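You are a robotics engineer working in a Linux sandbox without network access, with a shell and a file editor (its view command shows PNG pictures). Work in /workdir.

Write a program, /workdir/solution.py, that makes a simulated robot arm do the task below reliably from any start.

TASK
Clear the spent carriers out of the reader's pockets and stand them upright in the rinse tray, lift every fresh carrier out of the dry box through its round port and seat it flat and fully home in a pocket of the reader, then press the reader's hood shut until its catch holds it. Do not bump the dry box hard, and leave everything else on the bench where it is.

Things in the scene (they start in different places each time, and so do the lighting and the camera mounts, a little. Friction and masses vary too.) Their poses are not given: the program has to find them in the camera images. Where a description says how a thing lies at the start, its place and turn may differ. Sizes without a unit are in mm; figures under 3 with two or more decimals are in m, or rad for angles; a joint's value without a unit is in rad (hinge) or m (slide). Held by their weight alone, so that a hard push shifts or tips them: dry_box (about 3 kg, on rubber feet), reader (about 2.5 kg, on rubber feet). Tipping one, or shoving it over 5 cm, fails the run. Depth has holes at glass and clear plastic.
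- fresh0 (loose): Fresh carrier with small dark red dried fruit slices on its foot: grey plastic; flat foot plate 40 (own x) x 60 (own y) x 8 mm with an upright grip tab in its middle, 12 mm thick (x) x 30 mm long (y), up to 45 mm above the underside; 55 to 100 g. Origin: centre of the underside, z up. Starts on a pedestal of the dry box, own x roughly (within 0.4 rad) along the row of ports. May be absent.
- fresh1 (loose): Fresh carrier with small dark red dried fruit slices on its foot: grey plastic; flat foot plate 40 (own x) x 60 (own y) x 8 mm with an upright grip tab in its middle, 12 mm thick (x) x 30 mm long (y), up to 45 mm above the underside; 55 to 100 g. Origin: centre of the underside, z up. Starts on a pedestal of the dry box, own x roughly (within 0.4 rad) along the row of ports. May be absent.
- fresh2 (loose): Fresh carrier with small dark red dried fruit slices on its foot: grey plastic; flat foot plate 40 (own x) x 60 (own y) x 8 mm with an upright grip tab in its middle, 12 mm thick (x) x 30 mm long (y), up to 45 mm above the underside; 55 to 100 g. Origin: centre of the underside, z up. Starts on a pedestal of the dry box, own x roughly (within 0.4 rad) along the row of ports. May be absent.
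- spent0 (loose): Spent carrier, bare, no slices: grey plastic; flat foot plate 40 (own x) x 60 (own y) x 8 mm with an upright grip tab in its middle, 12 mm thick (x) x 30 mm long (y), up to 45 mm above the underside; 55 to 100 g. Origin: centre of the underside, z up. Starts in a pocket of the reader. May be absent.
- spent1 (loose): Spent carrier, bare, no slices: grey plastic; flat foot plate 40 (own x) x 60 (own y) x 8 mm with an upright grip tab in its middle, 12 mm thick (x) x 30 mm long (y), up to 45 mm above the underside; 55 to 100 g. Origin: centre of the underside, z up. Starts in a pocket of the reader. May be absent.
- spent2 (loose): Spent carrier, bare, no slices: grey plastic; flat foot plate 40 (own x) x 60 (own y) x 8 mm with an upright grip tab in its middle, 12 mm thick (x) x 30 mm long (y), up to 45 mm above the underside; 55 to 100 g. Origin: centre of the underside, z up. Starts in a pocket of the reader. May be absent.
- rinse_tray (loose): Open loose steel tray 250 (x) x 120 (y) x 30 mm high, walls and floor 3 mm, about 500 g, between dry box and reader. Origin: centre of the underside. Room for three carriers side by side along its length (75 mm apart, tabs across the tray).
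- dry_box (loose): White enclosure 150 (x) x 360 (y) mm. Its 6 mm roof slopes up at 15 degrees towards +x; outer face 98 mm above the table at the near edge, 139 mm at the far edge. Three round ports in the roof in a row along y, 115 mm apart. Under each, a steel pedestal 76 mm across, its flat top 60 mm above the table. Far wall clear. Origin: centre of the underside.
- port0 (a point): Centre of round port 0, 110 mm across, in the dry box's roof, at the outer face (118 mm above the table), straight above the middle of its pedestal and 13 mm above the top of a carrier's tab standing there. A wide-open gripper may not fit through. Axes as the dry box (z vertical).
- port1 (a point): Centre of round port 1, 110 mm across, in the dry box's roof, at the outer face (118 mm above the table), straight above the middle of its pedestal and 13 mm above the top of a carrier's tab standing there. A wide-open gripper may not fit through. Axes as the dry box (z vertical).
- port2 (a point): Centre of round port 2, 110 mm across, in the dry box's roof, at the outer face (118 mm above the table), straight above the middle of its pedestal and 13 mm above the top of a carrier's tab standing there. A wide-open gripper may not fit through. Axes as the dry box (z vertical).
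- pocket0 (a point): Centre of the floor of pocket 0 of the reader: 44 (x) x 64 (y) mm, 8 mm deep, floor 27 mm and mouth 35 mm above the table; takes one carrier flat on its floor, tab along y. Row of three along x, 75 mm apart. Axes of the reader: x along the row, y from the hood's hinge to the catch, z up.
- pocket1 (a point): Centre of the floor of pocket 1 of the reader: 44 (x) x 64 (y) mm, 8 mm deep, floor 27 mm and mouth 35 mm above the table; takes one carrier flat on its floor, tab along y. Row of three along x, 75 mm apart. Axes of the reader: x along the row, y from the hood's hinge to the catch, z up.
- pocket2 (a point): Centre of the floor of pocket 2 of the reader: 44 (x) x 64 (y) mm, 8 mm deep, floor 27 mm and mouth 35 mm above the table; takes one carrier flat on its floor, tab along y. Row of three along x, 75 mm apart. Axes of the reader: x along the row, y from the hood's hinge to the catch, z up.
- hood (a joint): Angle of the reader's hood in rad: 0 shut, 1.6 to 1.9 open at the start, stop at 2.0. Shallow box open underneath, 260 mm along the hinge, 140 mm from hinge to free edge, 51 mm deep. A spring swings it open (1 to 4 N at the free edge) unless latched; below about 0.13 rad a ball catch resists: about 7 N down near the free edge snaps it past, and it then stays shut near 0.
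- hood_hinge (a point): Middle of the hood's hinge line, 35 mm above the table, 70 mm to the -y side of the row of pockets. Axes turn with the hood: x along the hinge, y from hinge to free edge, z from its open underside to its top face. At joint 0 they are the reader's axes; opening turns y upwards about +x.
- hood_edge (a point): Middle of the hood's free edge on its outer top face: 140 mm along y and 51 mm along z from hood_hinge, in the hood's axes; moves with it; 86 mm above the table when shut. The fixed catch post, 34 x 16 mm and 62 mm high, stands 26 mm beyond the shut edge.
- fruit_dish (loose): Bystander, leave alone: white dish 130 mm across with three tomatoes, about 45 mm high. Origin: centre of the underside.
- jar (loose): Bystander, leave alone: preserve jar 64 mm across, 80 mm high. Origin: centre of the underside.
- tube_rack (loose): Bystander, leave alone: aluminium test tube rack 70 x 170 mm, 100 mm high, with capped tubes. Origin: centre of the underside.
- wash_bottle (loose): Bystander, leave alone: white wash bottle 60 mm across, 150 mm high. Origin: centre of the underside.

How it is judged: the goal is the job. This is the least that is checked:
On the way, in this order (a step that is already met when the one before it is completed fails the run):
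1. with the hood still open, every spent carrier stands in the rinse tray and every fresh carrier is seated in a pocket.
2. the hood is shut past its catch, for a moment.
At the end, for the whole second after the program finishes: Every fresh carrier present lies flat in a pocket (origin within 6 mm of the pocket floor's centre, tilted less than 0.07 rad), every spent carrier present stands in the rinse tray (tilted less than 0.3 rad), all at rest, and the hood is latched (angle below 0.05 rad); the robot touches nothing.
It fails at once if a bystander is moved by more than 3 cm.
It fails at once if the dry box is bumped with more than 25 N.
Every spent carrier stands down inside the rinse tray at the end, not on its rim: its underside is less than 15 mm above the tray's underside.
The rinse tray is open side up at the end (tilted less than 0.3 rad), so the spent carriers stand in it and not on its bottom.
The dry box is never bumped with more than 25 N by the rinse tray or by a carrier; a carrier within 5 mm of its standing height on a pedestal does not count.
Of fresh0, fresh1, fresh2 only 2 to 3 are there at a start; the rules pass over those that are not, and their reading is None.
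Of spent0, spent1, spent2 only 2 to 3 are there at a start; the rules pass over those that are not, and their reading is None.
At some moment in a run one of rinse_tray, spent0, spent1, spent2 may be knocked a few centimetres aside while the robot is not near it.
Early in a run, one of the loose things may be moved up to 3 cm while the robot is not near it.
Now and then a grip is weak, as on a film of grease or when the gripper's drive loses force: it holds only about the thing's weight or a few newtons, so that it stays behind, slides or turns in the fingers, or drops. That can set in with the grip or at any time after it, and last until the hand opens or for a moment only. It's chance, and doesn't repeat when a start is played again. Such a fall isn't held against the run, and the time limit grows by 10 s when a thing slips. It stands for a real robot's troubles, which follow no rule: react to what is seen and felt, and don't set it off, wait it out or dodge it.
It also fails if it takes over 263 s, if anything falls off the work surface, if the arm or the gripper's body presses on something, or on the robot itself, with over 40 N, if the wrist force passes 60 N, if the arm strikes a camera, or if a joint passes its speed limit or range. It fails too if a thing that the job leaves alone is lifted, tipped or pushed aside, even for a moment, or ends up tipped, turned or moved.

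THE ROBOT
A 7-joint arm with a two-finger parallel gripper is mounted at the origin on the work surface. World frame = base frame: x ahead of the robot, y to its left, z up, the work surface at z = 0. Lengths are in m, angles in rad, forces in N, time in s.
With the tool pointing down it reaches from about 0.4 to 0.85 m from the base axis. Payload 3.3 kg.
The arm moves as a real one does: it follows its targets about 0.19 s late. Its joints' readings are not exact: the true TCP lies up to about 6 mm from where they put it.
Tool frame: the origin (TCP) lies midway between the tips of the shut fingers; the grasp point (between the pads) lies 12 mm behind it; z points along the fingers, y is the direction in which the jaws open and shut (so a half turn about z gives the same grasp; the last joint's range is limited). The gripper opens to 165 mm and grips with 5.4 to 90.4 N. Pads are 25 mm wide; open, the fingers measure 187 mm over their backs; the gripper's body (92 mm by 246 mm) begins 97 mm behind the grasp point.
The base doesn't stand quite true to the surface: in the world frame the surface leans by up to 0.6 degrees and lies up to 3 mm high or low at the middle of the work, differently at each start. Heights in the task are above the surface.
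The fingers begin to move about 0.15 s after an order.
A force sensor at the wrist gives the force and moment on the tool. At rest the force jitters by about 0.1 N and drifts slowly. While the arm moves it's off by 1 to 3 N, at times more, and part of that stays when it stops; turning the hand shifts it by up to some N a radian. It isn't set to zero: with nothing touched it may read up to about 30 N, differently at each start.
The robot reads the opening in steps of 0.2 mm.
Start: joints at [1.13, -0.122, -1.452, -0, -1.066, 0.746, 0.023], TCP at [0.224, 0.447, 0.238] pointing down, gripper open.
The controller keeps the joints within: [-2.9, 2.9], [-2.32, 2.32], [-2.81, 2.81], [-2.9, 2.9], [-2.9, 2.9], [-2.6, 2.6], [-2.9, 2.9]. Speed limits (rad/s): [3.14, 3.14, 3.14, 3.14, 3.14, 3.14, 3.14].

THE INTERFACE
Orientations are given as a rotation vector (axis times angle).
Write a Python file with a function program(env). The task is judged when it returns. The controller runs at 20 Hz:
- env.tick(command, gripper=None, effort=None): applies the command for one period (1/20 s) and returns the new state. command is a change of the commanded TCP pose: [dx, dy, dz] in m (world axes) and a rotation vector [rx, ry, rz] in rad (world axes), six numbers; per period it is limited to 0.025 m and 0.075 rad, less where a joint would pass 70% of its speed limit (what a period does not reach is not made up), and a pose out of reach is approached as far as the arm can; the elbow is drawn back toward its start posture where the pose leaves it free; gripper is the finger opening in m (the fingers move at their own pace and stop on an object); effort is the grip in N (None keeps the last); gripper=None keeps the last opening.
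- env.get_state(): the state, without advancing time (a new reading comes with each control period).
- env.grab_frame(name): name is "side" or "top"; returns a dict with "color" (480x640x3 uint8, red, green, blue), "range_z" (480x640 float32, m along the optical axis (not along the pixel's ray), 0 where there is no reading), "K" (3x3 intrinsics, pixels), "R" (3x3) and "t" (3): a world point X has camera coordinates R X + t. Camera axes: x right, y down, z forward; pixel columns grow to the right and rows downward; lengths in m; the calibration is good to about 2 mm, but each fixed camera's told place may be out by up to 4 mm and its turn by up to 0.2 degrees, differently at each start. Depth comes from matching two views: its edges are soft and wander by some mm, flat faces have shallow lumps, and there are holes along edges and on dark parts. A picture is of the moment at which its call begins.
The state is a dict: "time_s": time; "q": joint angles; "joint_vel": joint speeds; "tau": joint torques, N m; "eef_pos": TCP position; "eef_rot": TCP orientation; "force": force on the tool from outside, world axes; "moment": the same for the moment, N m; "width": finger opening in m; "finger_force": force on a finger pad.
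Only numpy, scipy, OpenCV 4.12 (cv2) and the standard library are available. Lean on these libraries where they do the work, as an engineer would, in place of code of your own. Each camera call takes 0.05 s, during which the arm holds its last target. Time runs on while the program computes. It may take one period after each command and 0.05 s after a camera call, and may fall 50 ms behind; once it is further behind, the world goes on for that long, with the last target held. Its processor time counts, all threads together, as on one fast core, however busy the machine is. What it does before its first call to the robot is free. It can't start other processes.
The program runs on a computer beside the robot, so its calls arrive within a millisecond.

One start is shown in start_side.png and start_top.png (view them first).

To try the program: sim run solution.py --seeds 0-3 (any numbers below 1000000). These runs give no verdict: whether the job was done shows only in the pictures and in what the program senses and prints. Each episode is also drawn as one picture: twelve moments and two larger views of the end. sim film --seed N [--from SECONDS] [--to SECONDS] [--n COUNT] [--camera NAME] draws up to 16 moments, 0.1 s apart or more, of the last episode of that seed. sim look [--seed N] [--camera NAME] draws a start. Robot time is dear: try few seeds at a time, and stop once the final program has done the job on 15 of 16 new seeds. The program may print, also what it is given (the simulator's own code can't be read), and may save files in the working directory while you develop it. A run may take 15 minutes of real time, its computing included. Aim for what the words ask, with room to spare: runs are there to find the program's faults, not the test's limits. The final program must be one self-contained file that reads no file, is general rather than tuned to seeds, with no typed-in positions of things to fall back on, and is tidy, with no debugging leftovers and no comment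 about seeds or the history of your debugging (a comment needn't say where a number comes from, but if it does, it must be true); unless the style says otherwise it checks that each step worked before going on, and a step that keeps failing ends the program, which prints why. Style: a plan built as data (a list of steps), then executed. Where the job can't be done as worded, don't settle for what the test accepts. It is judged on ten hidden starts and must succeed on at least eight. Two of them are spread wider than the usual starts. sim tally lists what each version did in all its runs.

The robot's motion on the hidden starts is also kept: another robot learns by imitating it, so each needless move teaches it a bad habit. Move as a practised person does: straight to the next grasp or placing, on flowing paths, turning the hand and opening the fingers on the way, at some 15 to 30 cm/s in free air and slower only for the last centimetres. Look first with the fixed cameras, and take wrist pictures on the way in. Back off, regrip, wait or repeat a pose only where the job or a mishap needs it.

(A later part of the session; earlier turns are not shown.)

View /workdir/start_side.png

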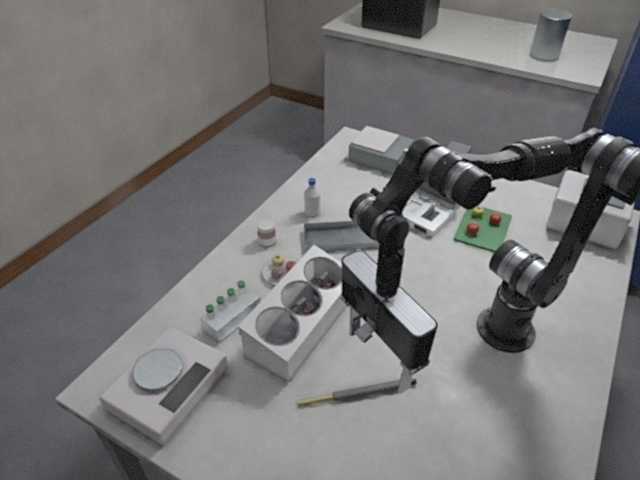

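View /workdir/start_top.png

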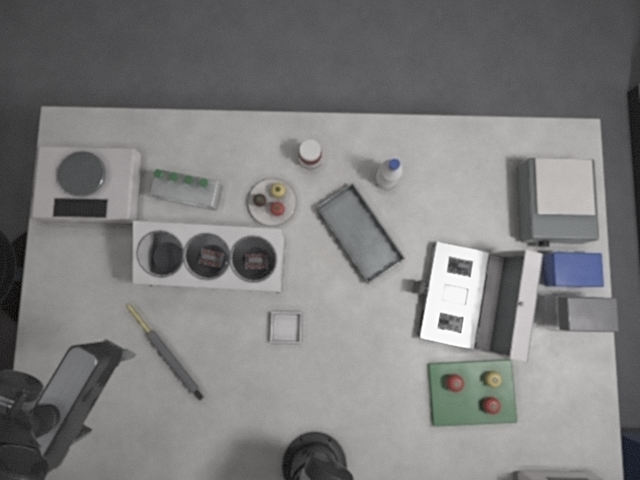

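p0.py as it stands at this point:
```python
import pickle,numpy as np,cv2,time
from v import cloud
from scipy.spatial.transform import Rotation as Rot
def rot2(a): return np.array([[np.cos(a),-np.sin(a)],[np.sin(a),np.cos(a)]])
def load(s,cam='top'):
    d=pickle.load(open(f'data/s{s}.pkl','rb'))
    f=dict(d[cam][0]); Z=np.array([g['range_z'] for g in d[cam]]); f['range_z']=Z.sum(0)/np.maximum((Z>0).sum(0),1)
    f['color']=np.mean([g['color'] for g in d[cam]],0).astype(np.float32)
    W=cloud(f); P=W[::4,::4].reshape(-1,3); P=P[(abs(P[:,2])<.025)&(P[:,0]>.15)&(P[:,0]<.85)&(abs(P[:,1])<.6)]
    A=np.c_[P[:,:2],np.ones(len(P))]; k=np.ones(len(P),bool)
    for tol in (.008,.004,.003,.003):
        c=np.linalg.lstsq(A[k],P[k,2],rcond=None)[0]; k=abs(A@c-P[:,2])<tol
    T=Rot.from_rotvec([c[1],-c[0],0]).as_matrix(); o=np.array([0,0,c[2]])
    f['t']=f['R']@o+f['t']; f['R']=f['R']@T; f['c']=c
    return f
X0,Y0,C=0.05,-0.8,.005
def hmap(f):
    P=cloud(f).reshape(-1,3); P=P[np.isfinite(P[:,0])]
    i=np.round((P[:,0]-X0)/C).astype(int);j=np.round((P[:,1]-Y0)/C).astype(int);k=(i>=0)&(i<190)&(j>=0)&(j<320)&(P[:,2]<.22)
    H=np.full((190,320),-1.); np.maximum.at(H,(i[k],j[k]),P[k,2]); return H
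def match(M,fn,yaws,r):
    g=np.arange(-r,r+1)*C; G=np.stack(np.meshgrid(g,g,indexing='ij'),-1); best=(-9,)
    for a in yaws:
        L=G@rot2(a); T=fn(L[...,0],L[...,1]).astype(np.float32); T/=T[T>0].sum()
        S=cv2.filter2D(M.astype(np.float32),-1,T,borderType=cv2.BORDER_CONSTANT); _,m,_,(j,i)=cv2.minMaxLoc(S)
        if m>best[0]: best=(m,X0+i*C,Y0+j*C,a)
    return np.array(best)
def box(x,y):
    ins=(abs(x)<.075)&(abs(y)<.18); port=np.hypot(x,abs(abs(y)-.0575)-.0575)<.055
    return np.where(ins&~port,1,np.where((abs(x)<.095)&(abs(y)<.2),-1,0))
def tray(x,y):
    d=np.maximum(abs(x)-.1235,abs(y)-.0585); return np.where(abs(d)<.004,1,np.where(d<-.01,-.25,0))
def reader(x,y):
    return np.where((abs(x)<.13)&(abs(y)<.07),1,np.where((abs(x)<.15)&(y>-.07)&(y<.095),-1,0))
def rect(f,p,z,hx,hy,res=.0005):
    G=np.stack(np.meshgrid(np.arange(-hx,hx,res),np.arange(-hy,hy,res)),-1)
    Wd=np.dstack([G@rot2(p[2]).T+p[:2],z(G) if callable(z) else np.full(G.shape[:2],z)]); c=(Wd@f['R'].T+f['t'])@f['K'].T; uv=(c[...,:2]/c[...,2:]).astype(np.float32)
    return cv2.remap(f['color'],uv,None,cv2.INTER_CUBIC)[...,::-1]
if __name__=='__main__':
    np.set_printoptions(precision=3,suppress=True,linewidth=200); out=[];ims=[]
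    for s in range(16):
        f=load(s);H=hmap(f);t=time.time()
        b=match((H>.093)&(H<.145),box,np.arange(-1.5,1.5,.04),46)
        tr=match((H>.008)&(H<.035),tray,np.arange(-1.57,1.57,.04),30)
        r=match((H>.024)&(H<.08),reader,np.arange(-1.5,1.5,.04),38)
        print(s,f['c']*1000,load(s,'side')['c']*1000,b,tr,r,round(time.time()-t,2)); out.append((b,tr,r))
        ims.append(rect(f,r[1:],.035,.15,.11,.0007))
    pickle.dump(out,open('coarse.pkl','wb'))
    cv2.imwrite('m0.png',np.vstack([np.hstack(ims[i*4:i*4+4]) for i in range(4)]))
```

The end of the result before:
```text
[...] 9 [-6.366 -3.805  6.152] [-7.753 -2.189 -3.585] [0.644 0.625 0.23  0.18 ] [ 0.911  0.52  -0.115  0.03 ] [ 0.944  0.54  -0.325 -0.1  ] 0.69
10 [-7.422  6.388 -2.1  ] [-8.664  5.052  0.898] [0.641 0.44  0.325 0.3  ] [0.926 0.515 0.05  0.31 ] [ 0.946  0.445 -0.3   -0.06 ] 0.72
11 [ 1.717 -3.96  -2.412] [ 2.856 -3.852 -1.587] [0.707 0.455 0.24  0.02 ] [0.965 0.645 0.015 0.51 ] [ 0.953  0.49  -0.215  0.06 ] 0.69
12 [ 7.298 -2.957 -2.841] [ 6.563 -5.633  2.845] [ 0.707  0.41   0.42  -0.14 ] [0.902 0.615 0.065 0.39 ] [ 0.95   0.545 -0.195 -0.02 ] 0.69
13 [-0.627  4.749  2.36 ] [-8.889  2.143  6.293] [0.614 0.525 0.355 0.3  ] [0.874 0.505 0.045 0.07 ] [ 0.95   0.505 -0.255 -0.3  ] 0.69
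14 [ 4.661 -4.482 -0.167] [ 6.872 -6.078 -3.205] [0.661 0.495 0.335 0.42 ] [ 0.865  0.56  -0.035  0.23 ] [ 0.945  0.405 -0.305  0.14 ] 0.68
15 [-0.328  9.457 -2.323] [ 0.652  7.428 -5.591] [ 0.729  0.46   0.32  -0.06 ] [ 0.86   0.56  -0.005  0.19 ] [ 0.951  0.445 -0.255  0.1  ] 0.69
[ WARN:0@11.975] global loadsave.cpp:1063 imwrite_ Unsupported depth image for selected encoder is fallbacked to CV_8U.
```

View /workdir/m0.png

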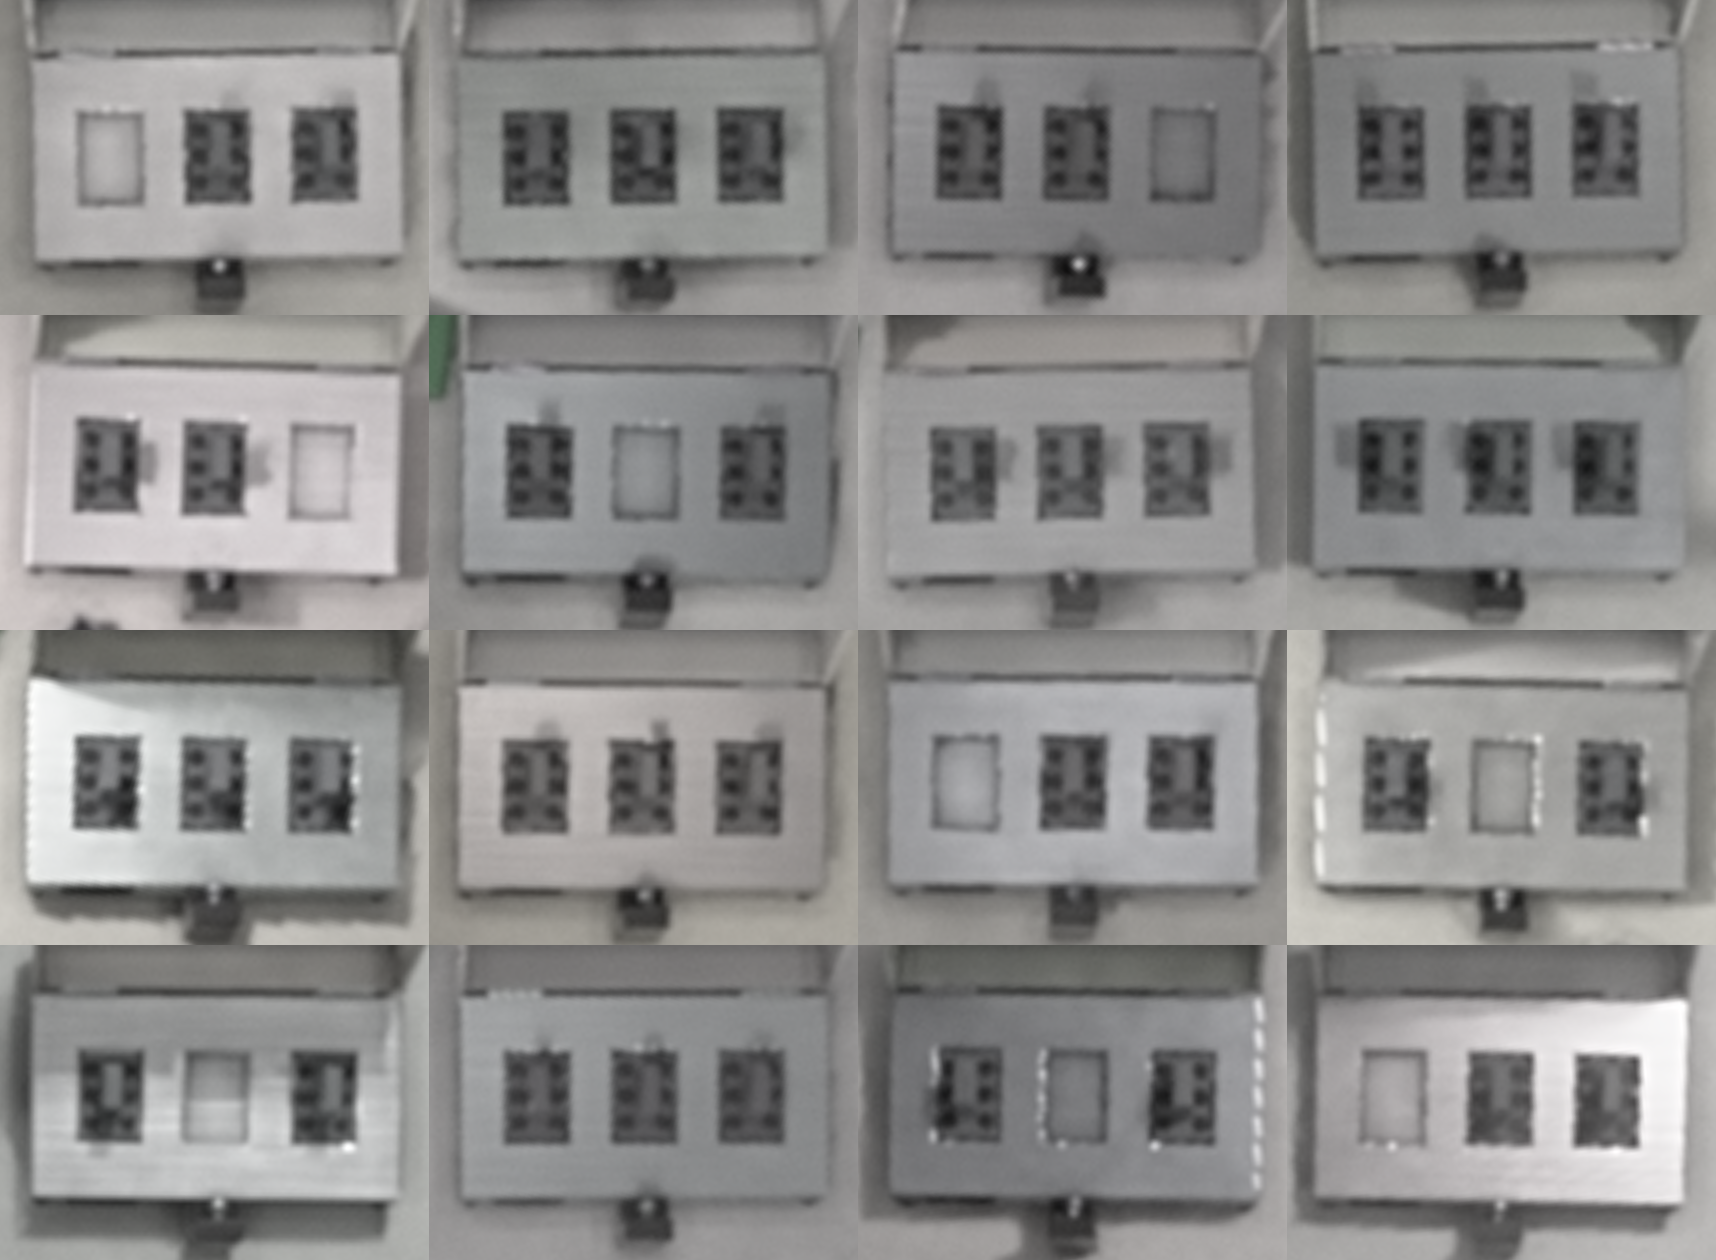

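```bash
cd /workdir; cat > p1.py <<'E'
from p0 import *
co=pickle.load(open('coarse.pkl','rb')); ims=[]
for s in range(16):
    f=load(s); a=rect(f,co[s][0][1:]+[0,0,np.pi/2],.068,.17,.055,.0008)*1.6
    W=cloud(f);h=cv2.applyColorMap(np.clip(np.nan_to_num(W[...,2]-.04)/.09*255,0,255).astype(np.uint8),cv2.COLORMAP_TURBO); h[np.isnan(W[...,2])]=0
    g=dict(f,color=h[...,::-1].astype(np.float32)); ims.append(np.vstack([a,rect(g,co[s][0][1:]+[0,0,np.pi/2],.105,.17,.055,.0008)]))
cv2.imwrite('m0.png',np.vstack([np.hstack(ims[i*4:i*4+4]) for i in range(4)]).clip(0,255).astype(np.uint8))
E
python3 p1.py
cat > ex1.py <<'E'
import numpy as np,pickle
from scipy.spatial.transform import Rotation as Rot
def down(a): return Rot.from_euler('z',a-np.pi/2)*Rot.from_euler('x',np.pi)
def program(env):
    s=env.get_state(); C={'p':s['eef_pos'].copy(),'R':Rot.from_rotvec(s['eef_rot'])}; out=[]; log=[]
    def go(p,R,T,g=None,lin=False,fmax=None,e=None):
        p0,R0=C['p'].copy(),C['R']; rv=(R*R0.inv()).as_rotvec(); n=int(T*20); f0=env.get_state()['force']
        for i in range(1,n+1):
            u=i/n; u=u if lin else u*u*(3-2*u); pp=p0+u*(np.array(p)-p0); RR=Rot.from_rotvec(rv*u)*R0
            s=env.tick(np.r_[pp-C['p'],(RR*C['R'].inv()).as_rotvec()],gripper=g,effort=e); C.update(p=pp,R=RR); log.append((pp,RR.as_rotvec(),s))
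            if fmax and np.linalg.norm(s['force']-f0)>fmax: break
    def snap():
        go(C['p'],C['R'],.6); s=env.get_state(); print(np.round(s['time_s'],2),np.round(s['q'],2),np.round((s['eef_pos']-C['p'])*1000,1),np.round((Rot.from_rotvec(s['eef_rot'])*C['R'].inv()).as_rotvec(),4),np.round(s['force'],1),s['width'])
        out.append({'state':s,'top':[env.grab_frame('top')],'side':[env.grab_frame('side')]})
    go([.44,-.25,.22],down(-.1),3.5,.05);go([.44,-.29,.10],down(-.1),1.5);snap()
    go([.44,-.25,.2],down(-.1),1); go([.65,-.105,.12],down(-.41),1.5,0.);go([.65,-.105,.03],down(-.41),1);snap()
    go([.65,-.105,-.01],down(-.41),4,lin=True,fmax=3);snap()
    go([.65,-.105,.2],down(-.41),1.5); go([.585,.255,.2],down(0),2,.05);go([.585,.255,.14],down(0),1);snap()
    pickle.dump((out,log),open('/workdir/ex1.pkl','wb'))
E
sim run ex1.py --seeds 0; ls pics
```

View /workdir/m0.png

```text
seed 0: ran (20.4 s)
  peaks (forces smoothed over 0.04 s; joint_speed as a share of its limit): {'wrist_N': 9.5, 'joint_speed': 0.33}
  printed:
    5.6 [-0.56 -0.03 -1.63  0.   -0.97  0.57 -2.03] [ 1.4 -0.8  1.4] [ 0.0011 -0.002  -0.0016] [  1.5   6.  -10.3] 0.05004
    9.8 [-0.14  0.33 -1.38  0.   -0.82  0.61 -1.3 ] [ 1.6 -0.9  1.5] [ 0.0004 -0.0028 -0.0017] [  2.9   6.3 -10.4] 0.00054
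    13.8 [-0.14  0.36 -1.41  0.   -0.8   0.57 -1.3 ] [ 1.3 -0.9  3.4] [ 0.0005 -0.0021 -0.0007] [ 0.2  6.7 -1.2] 0.00054
    19.0 [ 0.43  0.23 -1.3   0.   -0.89  0.72 -1.14] [ 1.4 -0.8  1.5] [ 0.0014 -0.002  -0.0016] [  1.1   6.  -10.2] 0.05004
seed 0 drawn, picture: /workdir/pics/film_17_0.png
1 run
film_17_0.png
```

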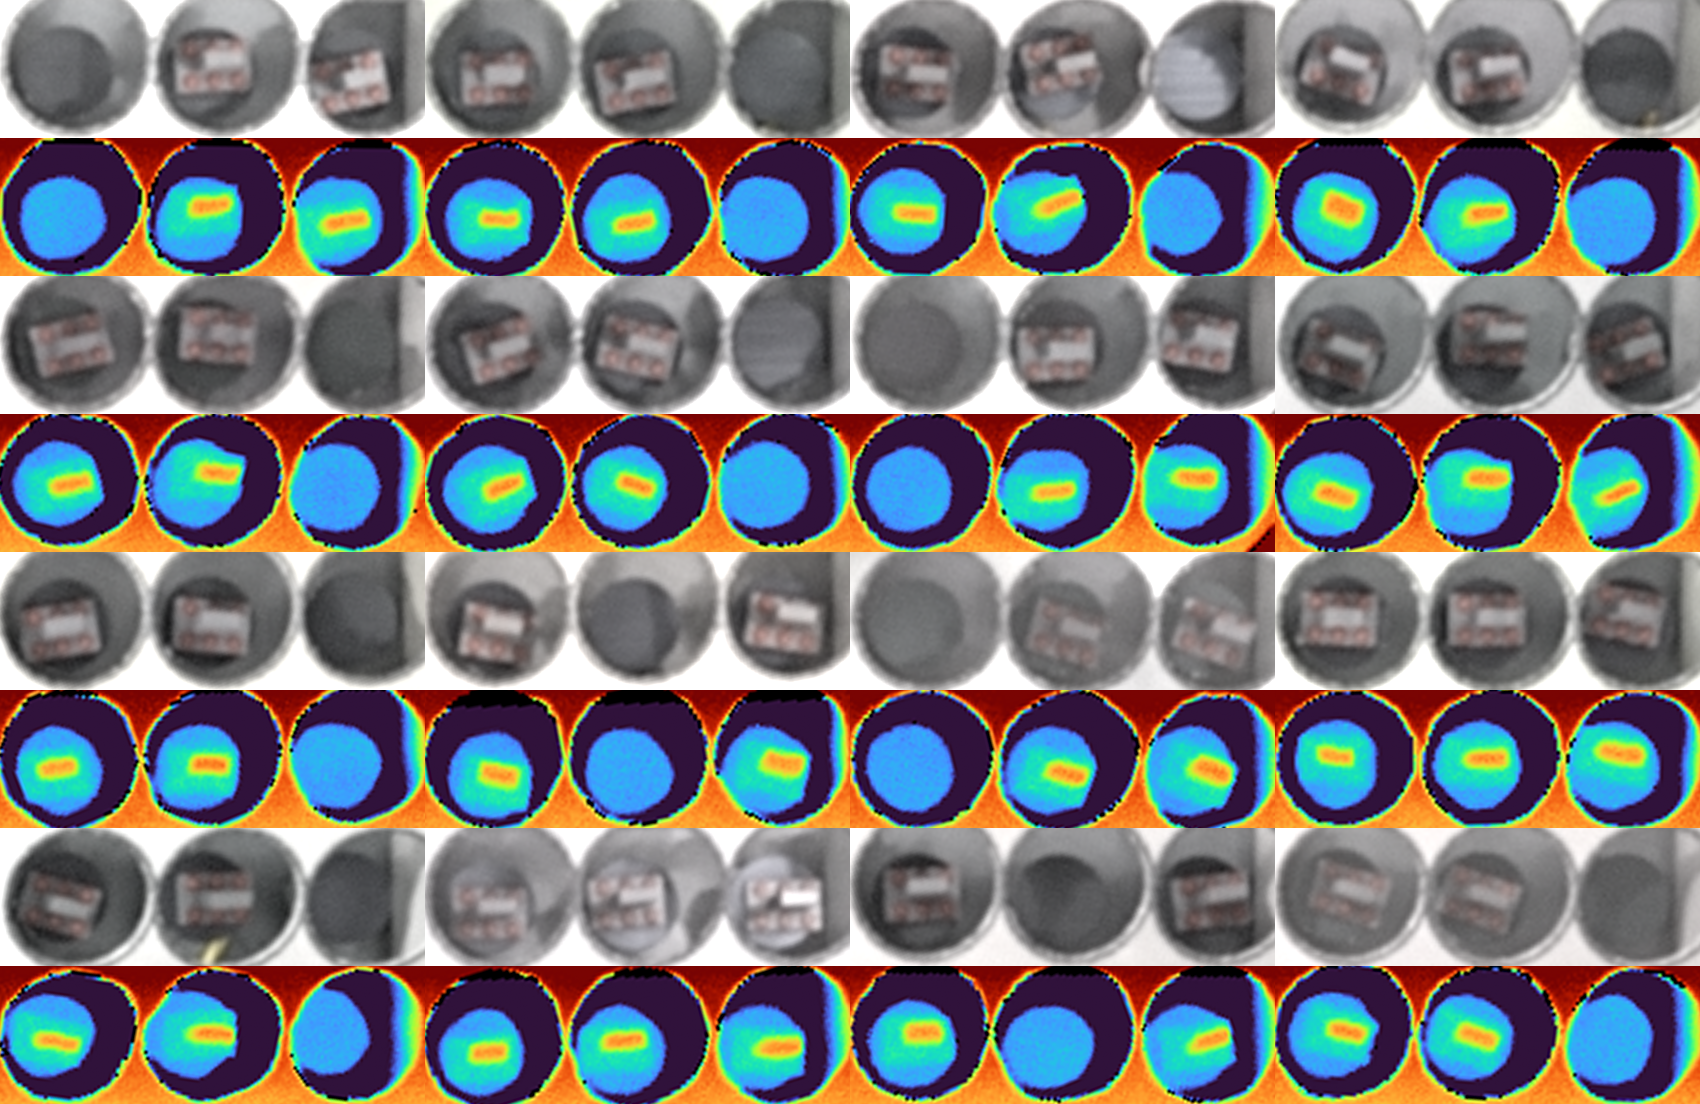

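```bash
cd /workdir; python3 - <<'E'
import pickle,numpy as np,cv2
out,log=pickle.load(open('ex1.pkl','rb'))
cv2.imwrite('m0.png',np.vstack([np.hstack([cv2.resize(o[c][0]['color'][sl][...,::-1],None,fx=2,fy=2,interpolation=cv2.INTER_CUBIC) for c,sl in (('top',np.s_[140:420,110:560]),('side',np.s_[70:350,150:600]))]) for o in (out[0],out[1],out[3])]))
np.set_printoptions(precision=2,suppress=True,linewidth=200)
for p,r,s in log:
    t=s['time_s']
    if 12.7<t<13.8 or (t<5 and round(t*20)%4==0): print(round(t,2),p*1000,s['eef_pos']*1000,s['force'],s['moment']*1000,round(s['width'],4),round(s['finger_force'],1))
E
```

View /workdir/m0.png

View /workdir/pics/film_17_0.png

```text
0.2 [224.46 441.45 237.04] [222.47 447.96 237.5 ] [  1.72   7.05 -10.96] [323.22  58.83  63.3 ] 0.1595 0.0
0.4 [230.29 422.76 236.58] [225.98 439.3  238.87] [ 2.56  6.85 -9.94] [319.97 -18.98  68.46] 0.1105 0.0
0.6 [239.4  393.52 235.86] [232.74 418.46 238.13] [  2.47   6.64 -10.37] [312.66  -1.95  62.91] 0.0583 0.0
0.8 [251.32 355.29 234.92] [242.48 388.08 237.44] [  2.47   6.91 -10.66] [305.36 -11.21  74.95] 0.05 0.0
1.0 [265.55 309.64 233.79] [254.83 349.27 236.67] [  2.99   6.82 -10.89] [318.33  -5.05  58.33] 0.05 0.0
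1.2 [281.6  258.13 232.52] [269.46 303.21 235.64] [  3.41   7.33 -10.69] [288.26   2.12  73.3 ] 0.05 0.0
1.4 [299.   202.32 231.15] [285.82 251.48 234.42] [  2.69   7.6  -10.77] [296.66  10.16  66.32] 0.05 0.0
1.6 [317.25 143.77 229.71] [303.45 195.66 233.02] [  2.58   7.27 -10.11] [290.86   3.86  52.56] 0.05 0.0
1.8 [335.87  84.06 228.23] [321.78 137.31 231.55] [  1.87   6.91 -10.63] [288.02   8.34  62.15] 0.05 0.0
2.0 [354.36  24.73 226.77] [339.56  77.73 230.19] [ 2.62  6.15 -9.46] [268.22   4.24  53.31] 0.05 0.0
2.2 [372.24 -32.64 225.36] [354.18  18.57 226.95] [  0.9    5.96 -10.16] [273.11  37.83  62.9 ] 0.05 0.0
2.4 [389.03 -86.5  224.03] [373.19 -38.51 225.63] [  2.13   6.26 -10.96] [262.3    7.34  77.9 ] 0.05 0.0
2.6 [ 404.24 -135.27  222.83] [389.75 -92.31 224.43] [  1.7    5.65 -10.45] [257.12   6.24  55.36] 0.05 0.0
2.8 [ 417.37 -177.41  221.79] [ 404.19 -140.42  223.32] [  2.59   6.13 -11.2 ] [244.59   1.05  71.15] 0.05 0.0
3.0 [ 427.95 -211.33  220.95] [ 416.54 -181.82  222.3 ] [  1.4    4.9  -10.03] [237.89  12.22  72.62] 0.05 0.0
3.2 [ 435.48 -235.49  220.36] [ 426.4  -214.88  221.47] [  1.56   5.57 -10.42] [226.5    8.75  49.  ] 0.05 0.0
3.4 [ 439.48 -248.32  220.04] [ 434.84 -237.55  221.36] [  1.52   5.57 -10.07] [217.02  35.77  59.74] 0.05 0.0
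3.6 [ 440.   -250.51  218.47] [ 439.77 -248.33  221.18] [  1.49   6.02 -10.69] [216.61   6.01  59.6 ] 0.05 0.0
3.8 [ 440.   -254.16  207.52] [ 440.82 -251.06  219.37] [ 1.61  6.16 -9.52] [250.31  27.46  61.43] 0.05 0.0
4.0 [ 440.   -260.37  188.89] [ 442.26 -254.24  207.64] [  1.05   6.55 -10.08] [241.29  53.15  56.27] 0.05 0.0
4.2 [ 440.   -268.    165.99] [ 441.7  -261.38  187.7 ] [ 1.99  5.89 -9.69] [263.87  35.11  63.87] 0.05 0.0
4.4 [ 440.   -275.92  142.24] [ 441.42 -269.47  164.65] [  1.08   6.53 -10.15] [232.6   18.54  56.19] 0.05 0.0
4.6 [ 440.   -282.98  121.05] [ 441.36 -277.33  141.39] [  1.96   6.51 -10.42] [242.05  23.79  66.94] 0.05 0.0
4.8 [ 440.   -288.06  105.83] [ 441.35 -284.07  121.11] [  1.46   6.   -10.85] [237.73  30.05  61.81] 0.05 0.0
12.75 [ 650.  -105.     1.5] [ 651.27 -105.87    4.57] [  2.72   6.21 -10.04] [291.26 -23.94  52.59] 0.0005 0.0
12.8 [ 650. -105.    1.] [ 651.27 -105.88    4.06] [  2.93   6.48 -10.17] [258.5  -25.51  49.37] 0.0005 0.0
12.85 [ 650.  -105.     0.5] [ 651.26 -105.88    3.57] [  2.84   6.29 -10.17] [277.6  -23.8   68.55] 0.0005 0.0
12.9 [ 650. -105.    0.] [ 651.27 -105.86    3.06] [  2.99   6.39 -10.22] [291.93 -24.84  68.92] 0.0005 0.0
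12.95 [ 650.  -105.    -0.5] [ 651.28 -105.86    2.57] [  2.87   6.13 -10.17] [294.92 -35.25  66.77] 0.0005 0.0
13.0 [ 650. -105.   -1.] [ 651.28 -105.86    2.08] [  3.07   6.07 -10.23] [260.93 -23.61  65.51] 0.0005 0.0
13.05 [ 650.  -105.    -1.5] [ 651.29 -105.87    1.59] [  3.01   6.12 -10.17] [283.73 -37.46  78.75] 0.0005 0.0
13.1 [ 650. -105.   -2.] [ 651.27 -105.87    1.08] [  3.08   6.41 -10.39] [268.08 -36.57  76.49] 0.0005 0.0
13.15 [ 650.  -105.    -2.5] [ 651.25 -105.88    0.56] [  3.2    6.13 -10.17] [284.68 -37.67  61.5 ] 0.0005 0.1
13.2 [ 650. -105.   -3.] [ 651.28 -105.86    0.48] [ 2.28  6.39 -5.66] [336.84 171.12  88.53] 0.0005 2.4
13.25 [ 650. -105.   -3.] [ 651.27 -105.86    0.45] [ 1.49  6.52 -3.76] [383.53 364.61  51.04] 0.0005 3.2
13.3 [ 650. -105.   -3.] [ 651.3  -105.86    0.47] [ 1.07  6.49 -2.97] [409.75 440.02  50.57] 0.0005 3.7
13.35 [ 650. -105.   -3.] [ 651.29 -105.86    0.44] [ 0.87  6.64 -1.94] [413.96 472.78  68.88] 0.0005 4.1
13.4 [ 650. -105.   -3.] [ 651.27 -105.86    0.43] [ 0.64  6.69 -1.66] [449.13 548.31  71.48] 0.0005 4.3
13.45 [ 650. -105.   -3.] [ 651.28 -105.86    0.45] [ 0.49  6.75 -1.39] [460.2  570.99  51.32] 0.0005 4.4
13.5 [ 650. -105.   -3.] [ 651.3  -105.87    0.45] [ 0.55  6.71 -1.36] [463.26 599.28  74.11] 0.0005 4.5
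13.55 [ 650. -105.   -3.] [ 651.29 -105.87    0.45] [ 0.46  6.73 -1.3 ] [449.26 601.04  46.11] 0.0005 4.5
13.6 [ 650. -105.   -3.] [ 651.29 -105.87    0.44] [ 0.31  6.7  -1.22] [465.86 615.26  62.82] 0.0005 4.5
13.65 [ 650. -105.   -3.] [ 651.28 -105.88    0.44] [ 0.38  6.91 -1.23] [472.01 615.51  44.99] 0.0005 4.5
13.7 [ 650. -105.   -3.] [ 651.29 -105.88    0.45] [ 0.43  6.79 -1.21] [468.24 655.21  79.29] 0.0005 4.5
13.75 [ 650. -105.   -3.] [ 651.28 -105.87    0.43] [ 0.16  6.77 -1.14] [474.7  630.22  73.66] 0.0005 4.5
```

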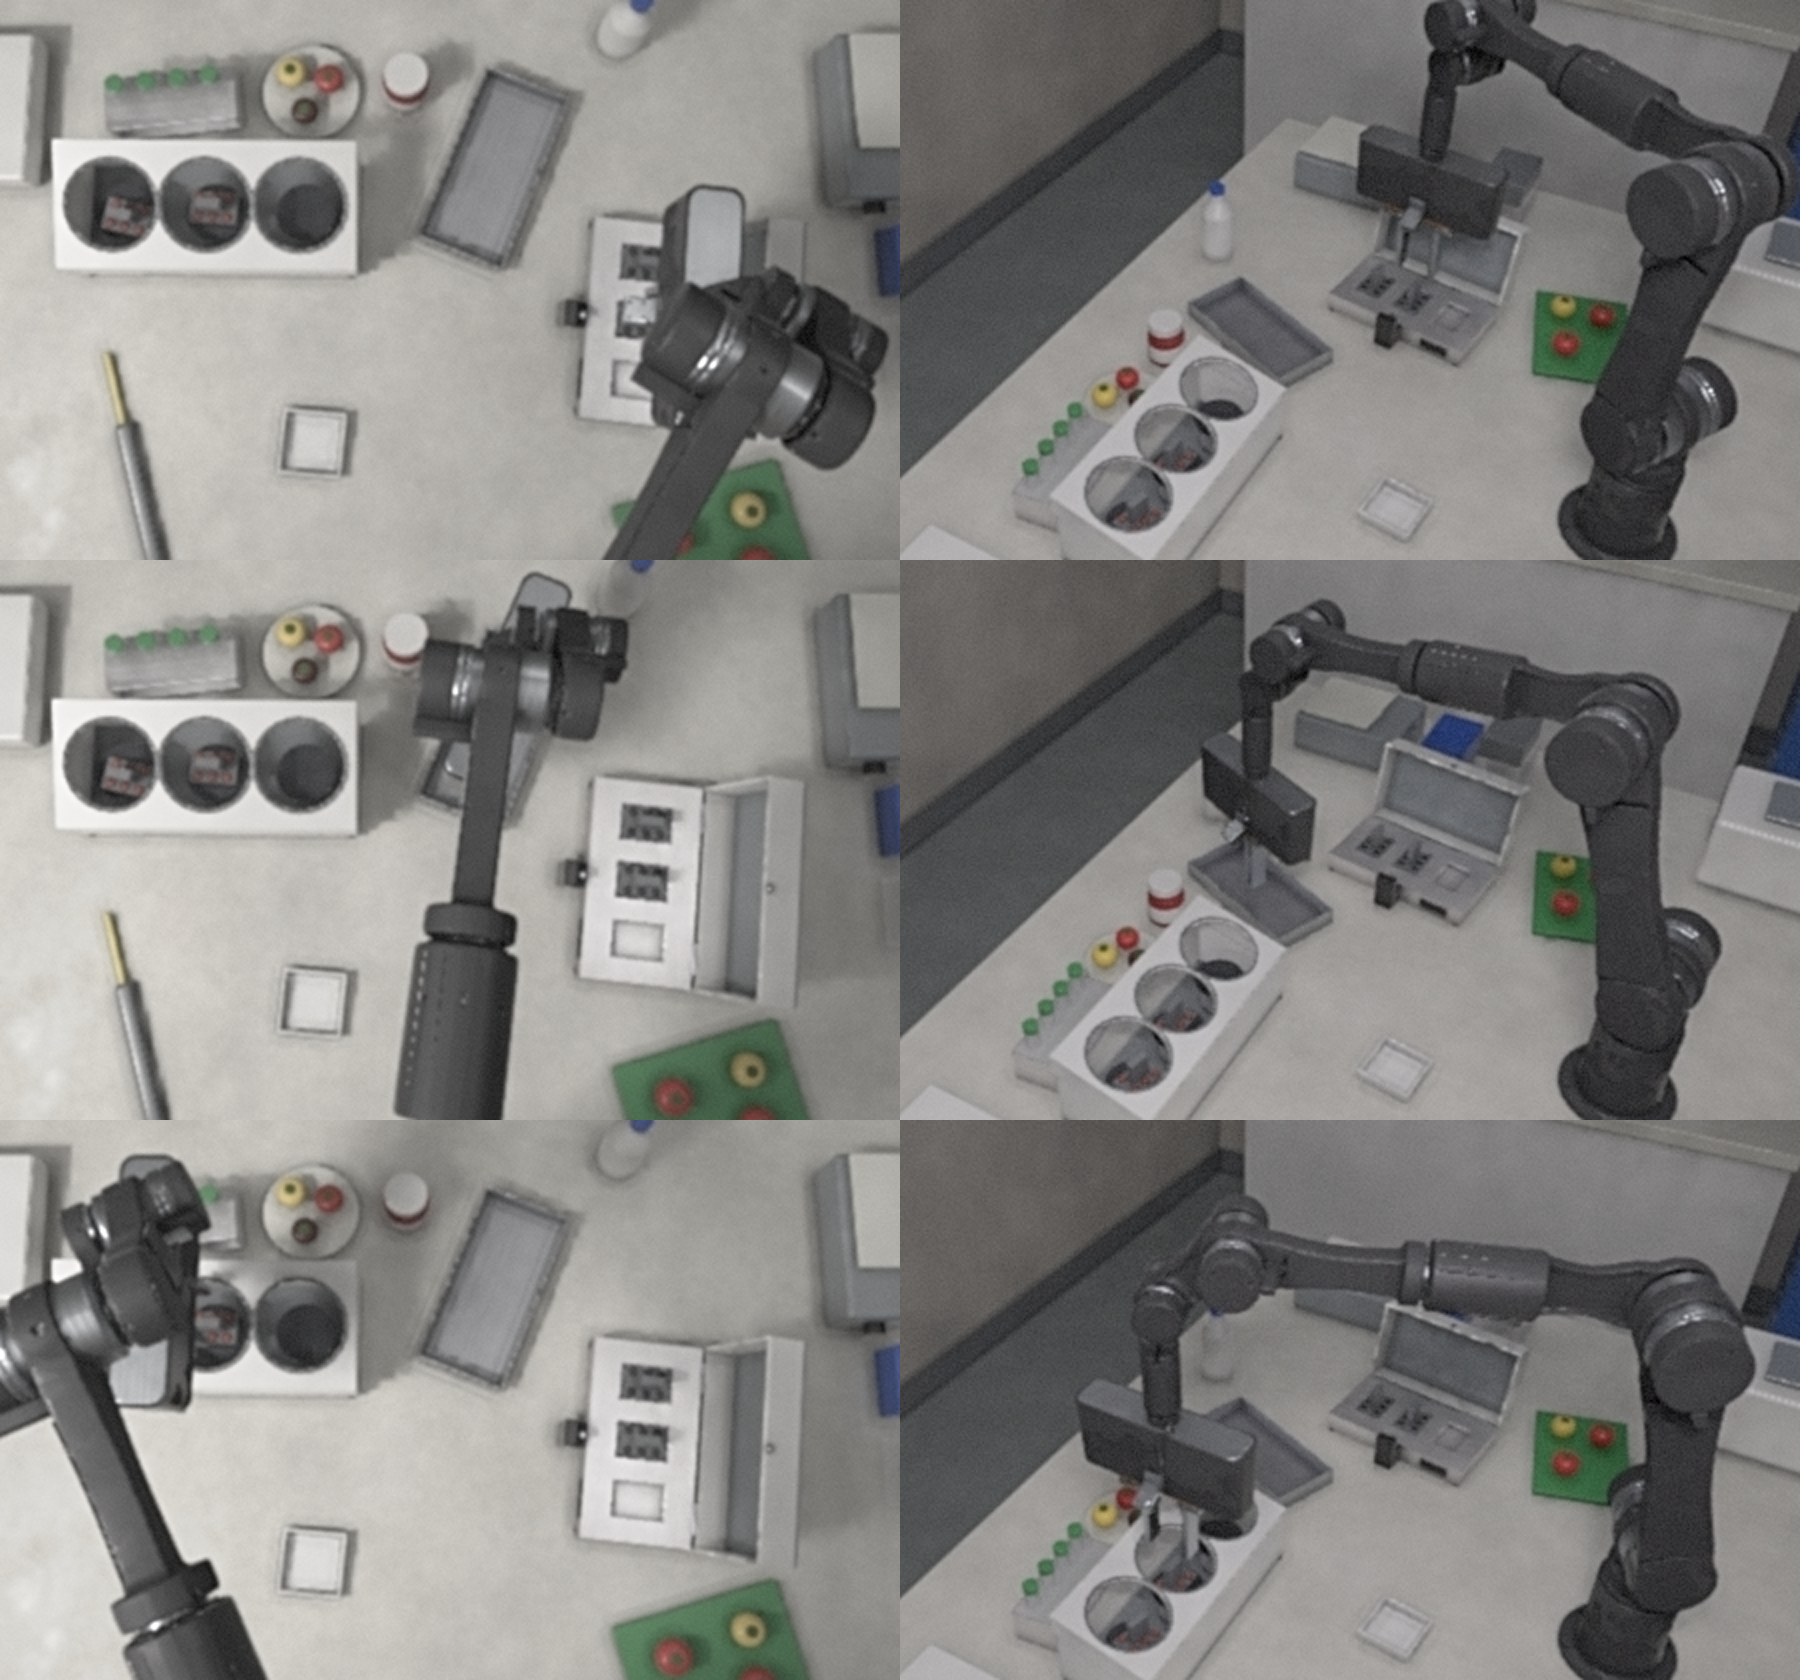

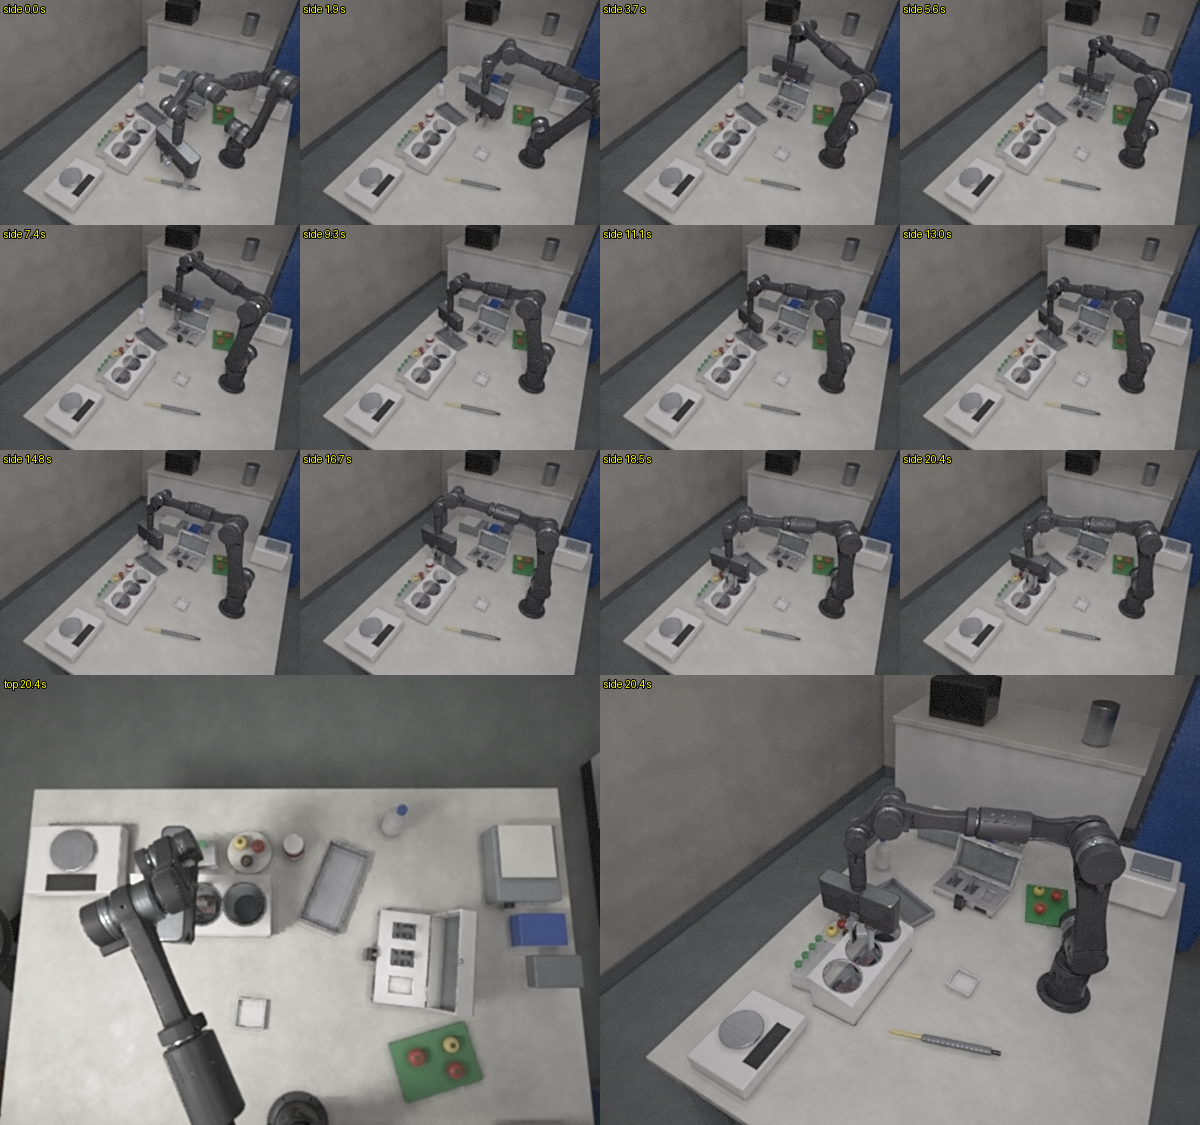

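```bash
cd /workdir; cat > p2.py <<'E'
from p0 import *
out,log=pickle.load(open('ex1.pkl','rb'))
out+= [pickle.load(open(f'data/s{s}.pkl','rb')) for s in range(3)]
im=np.full((900,1600,3),255,np.uint8)
for k in range(-4,5):
    for c in (400,1200): cv2.line(im,(c+k*100,0),(c+k*100,900),(200,200,200))
    cv2.line(im,(0,400+k*100),(1600,400+k*100),(200,200,200))
for o in [out[0],out[3]]+out[4:]:
    s=o['state'];R=Rot.from_rotvec(s['eef_rot']).as_matrix()
    for cam,col in (('top',(255,0,0)),('side',(0,0,255))):
        W=cloud(o[cam][0]).reshape(-1,3);L=(W-s['eef_pos'])@R; L=L[(abs(L[:,0])<.15)&(L[:,0]<.06)&(abs(L[:,1])<.15)&(L[:,2]<-.003)&(L[:,2]>-.39)]
        for p in L:
            cv2.circle(im,(int(400+p[0]*2000),int(800+p[2]*2000)),1,col);cv2.circle(im,(int(1200+p[1]*2000),int(800+p[2]*2000)),1,col if p[0]>-.056 else (0,160,0))
f=load(5);H=hmap(f)[::-1,::-1]; h=cv2.resize(cv2.applyColorMap(np.clip(H/.2*255,0,255).astype(np.uint8),cv2.COLORMAP_TURBO),None,fx=5,fy=5,interpolation=cv2.INTER_NEAREST)
for i in range(0,190,9):
    for j in range(0,320,9):
        if H[i,j]>.05: cv2.putText(h,'%d'%(H[i,j]*1000),(j*5-12,i*5),0,.45,(255,255,255))
cv2.imwrite('m0.png',np.vstack([im,h]))
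E
python3 p2.py
```

View /workdir/m0.png

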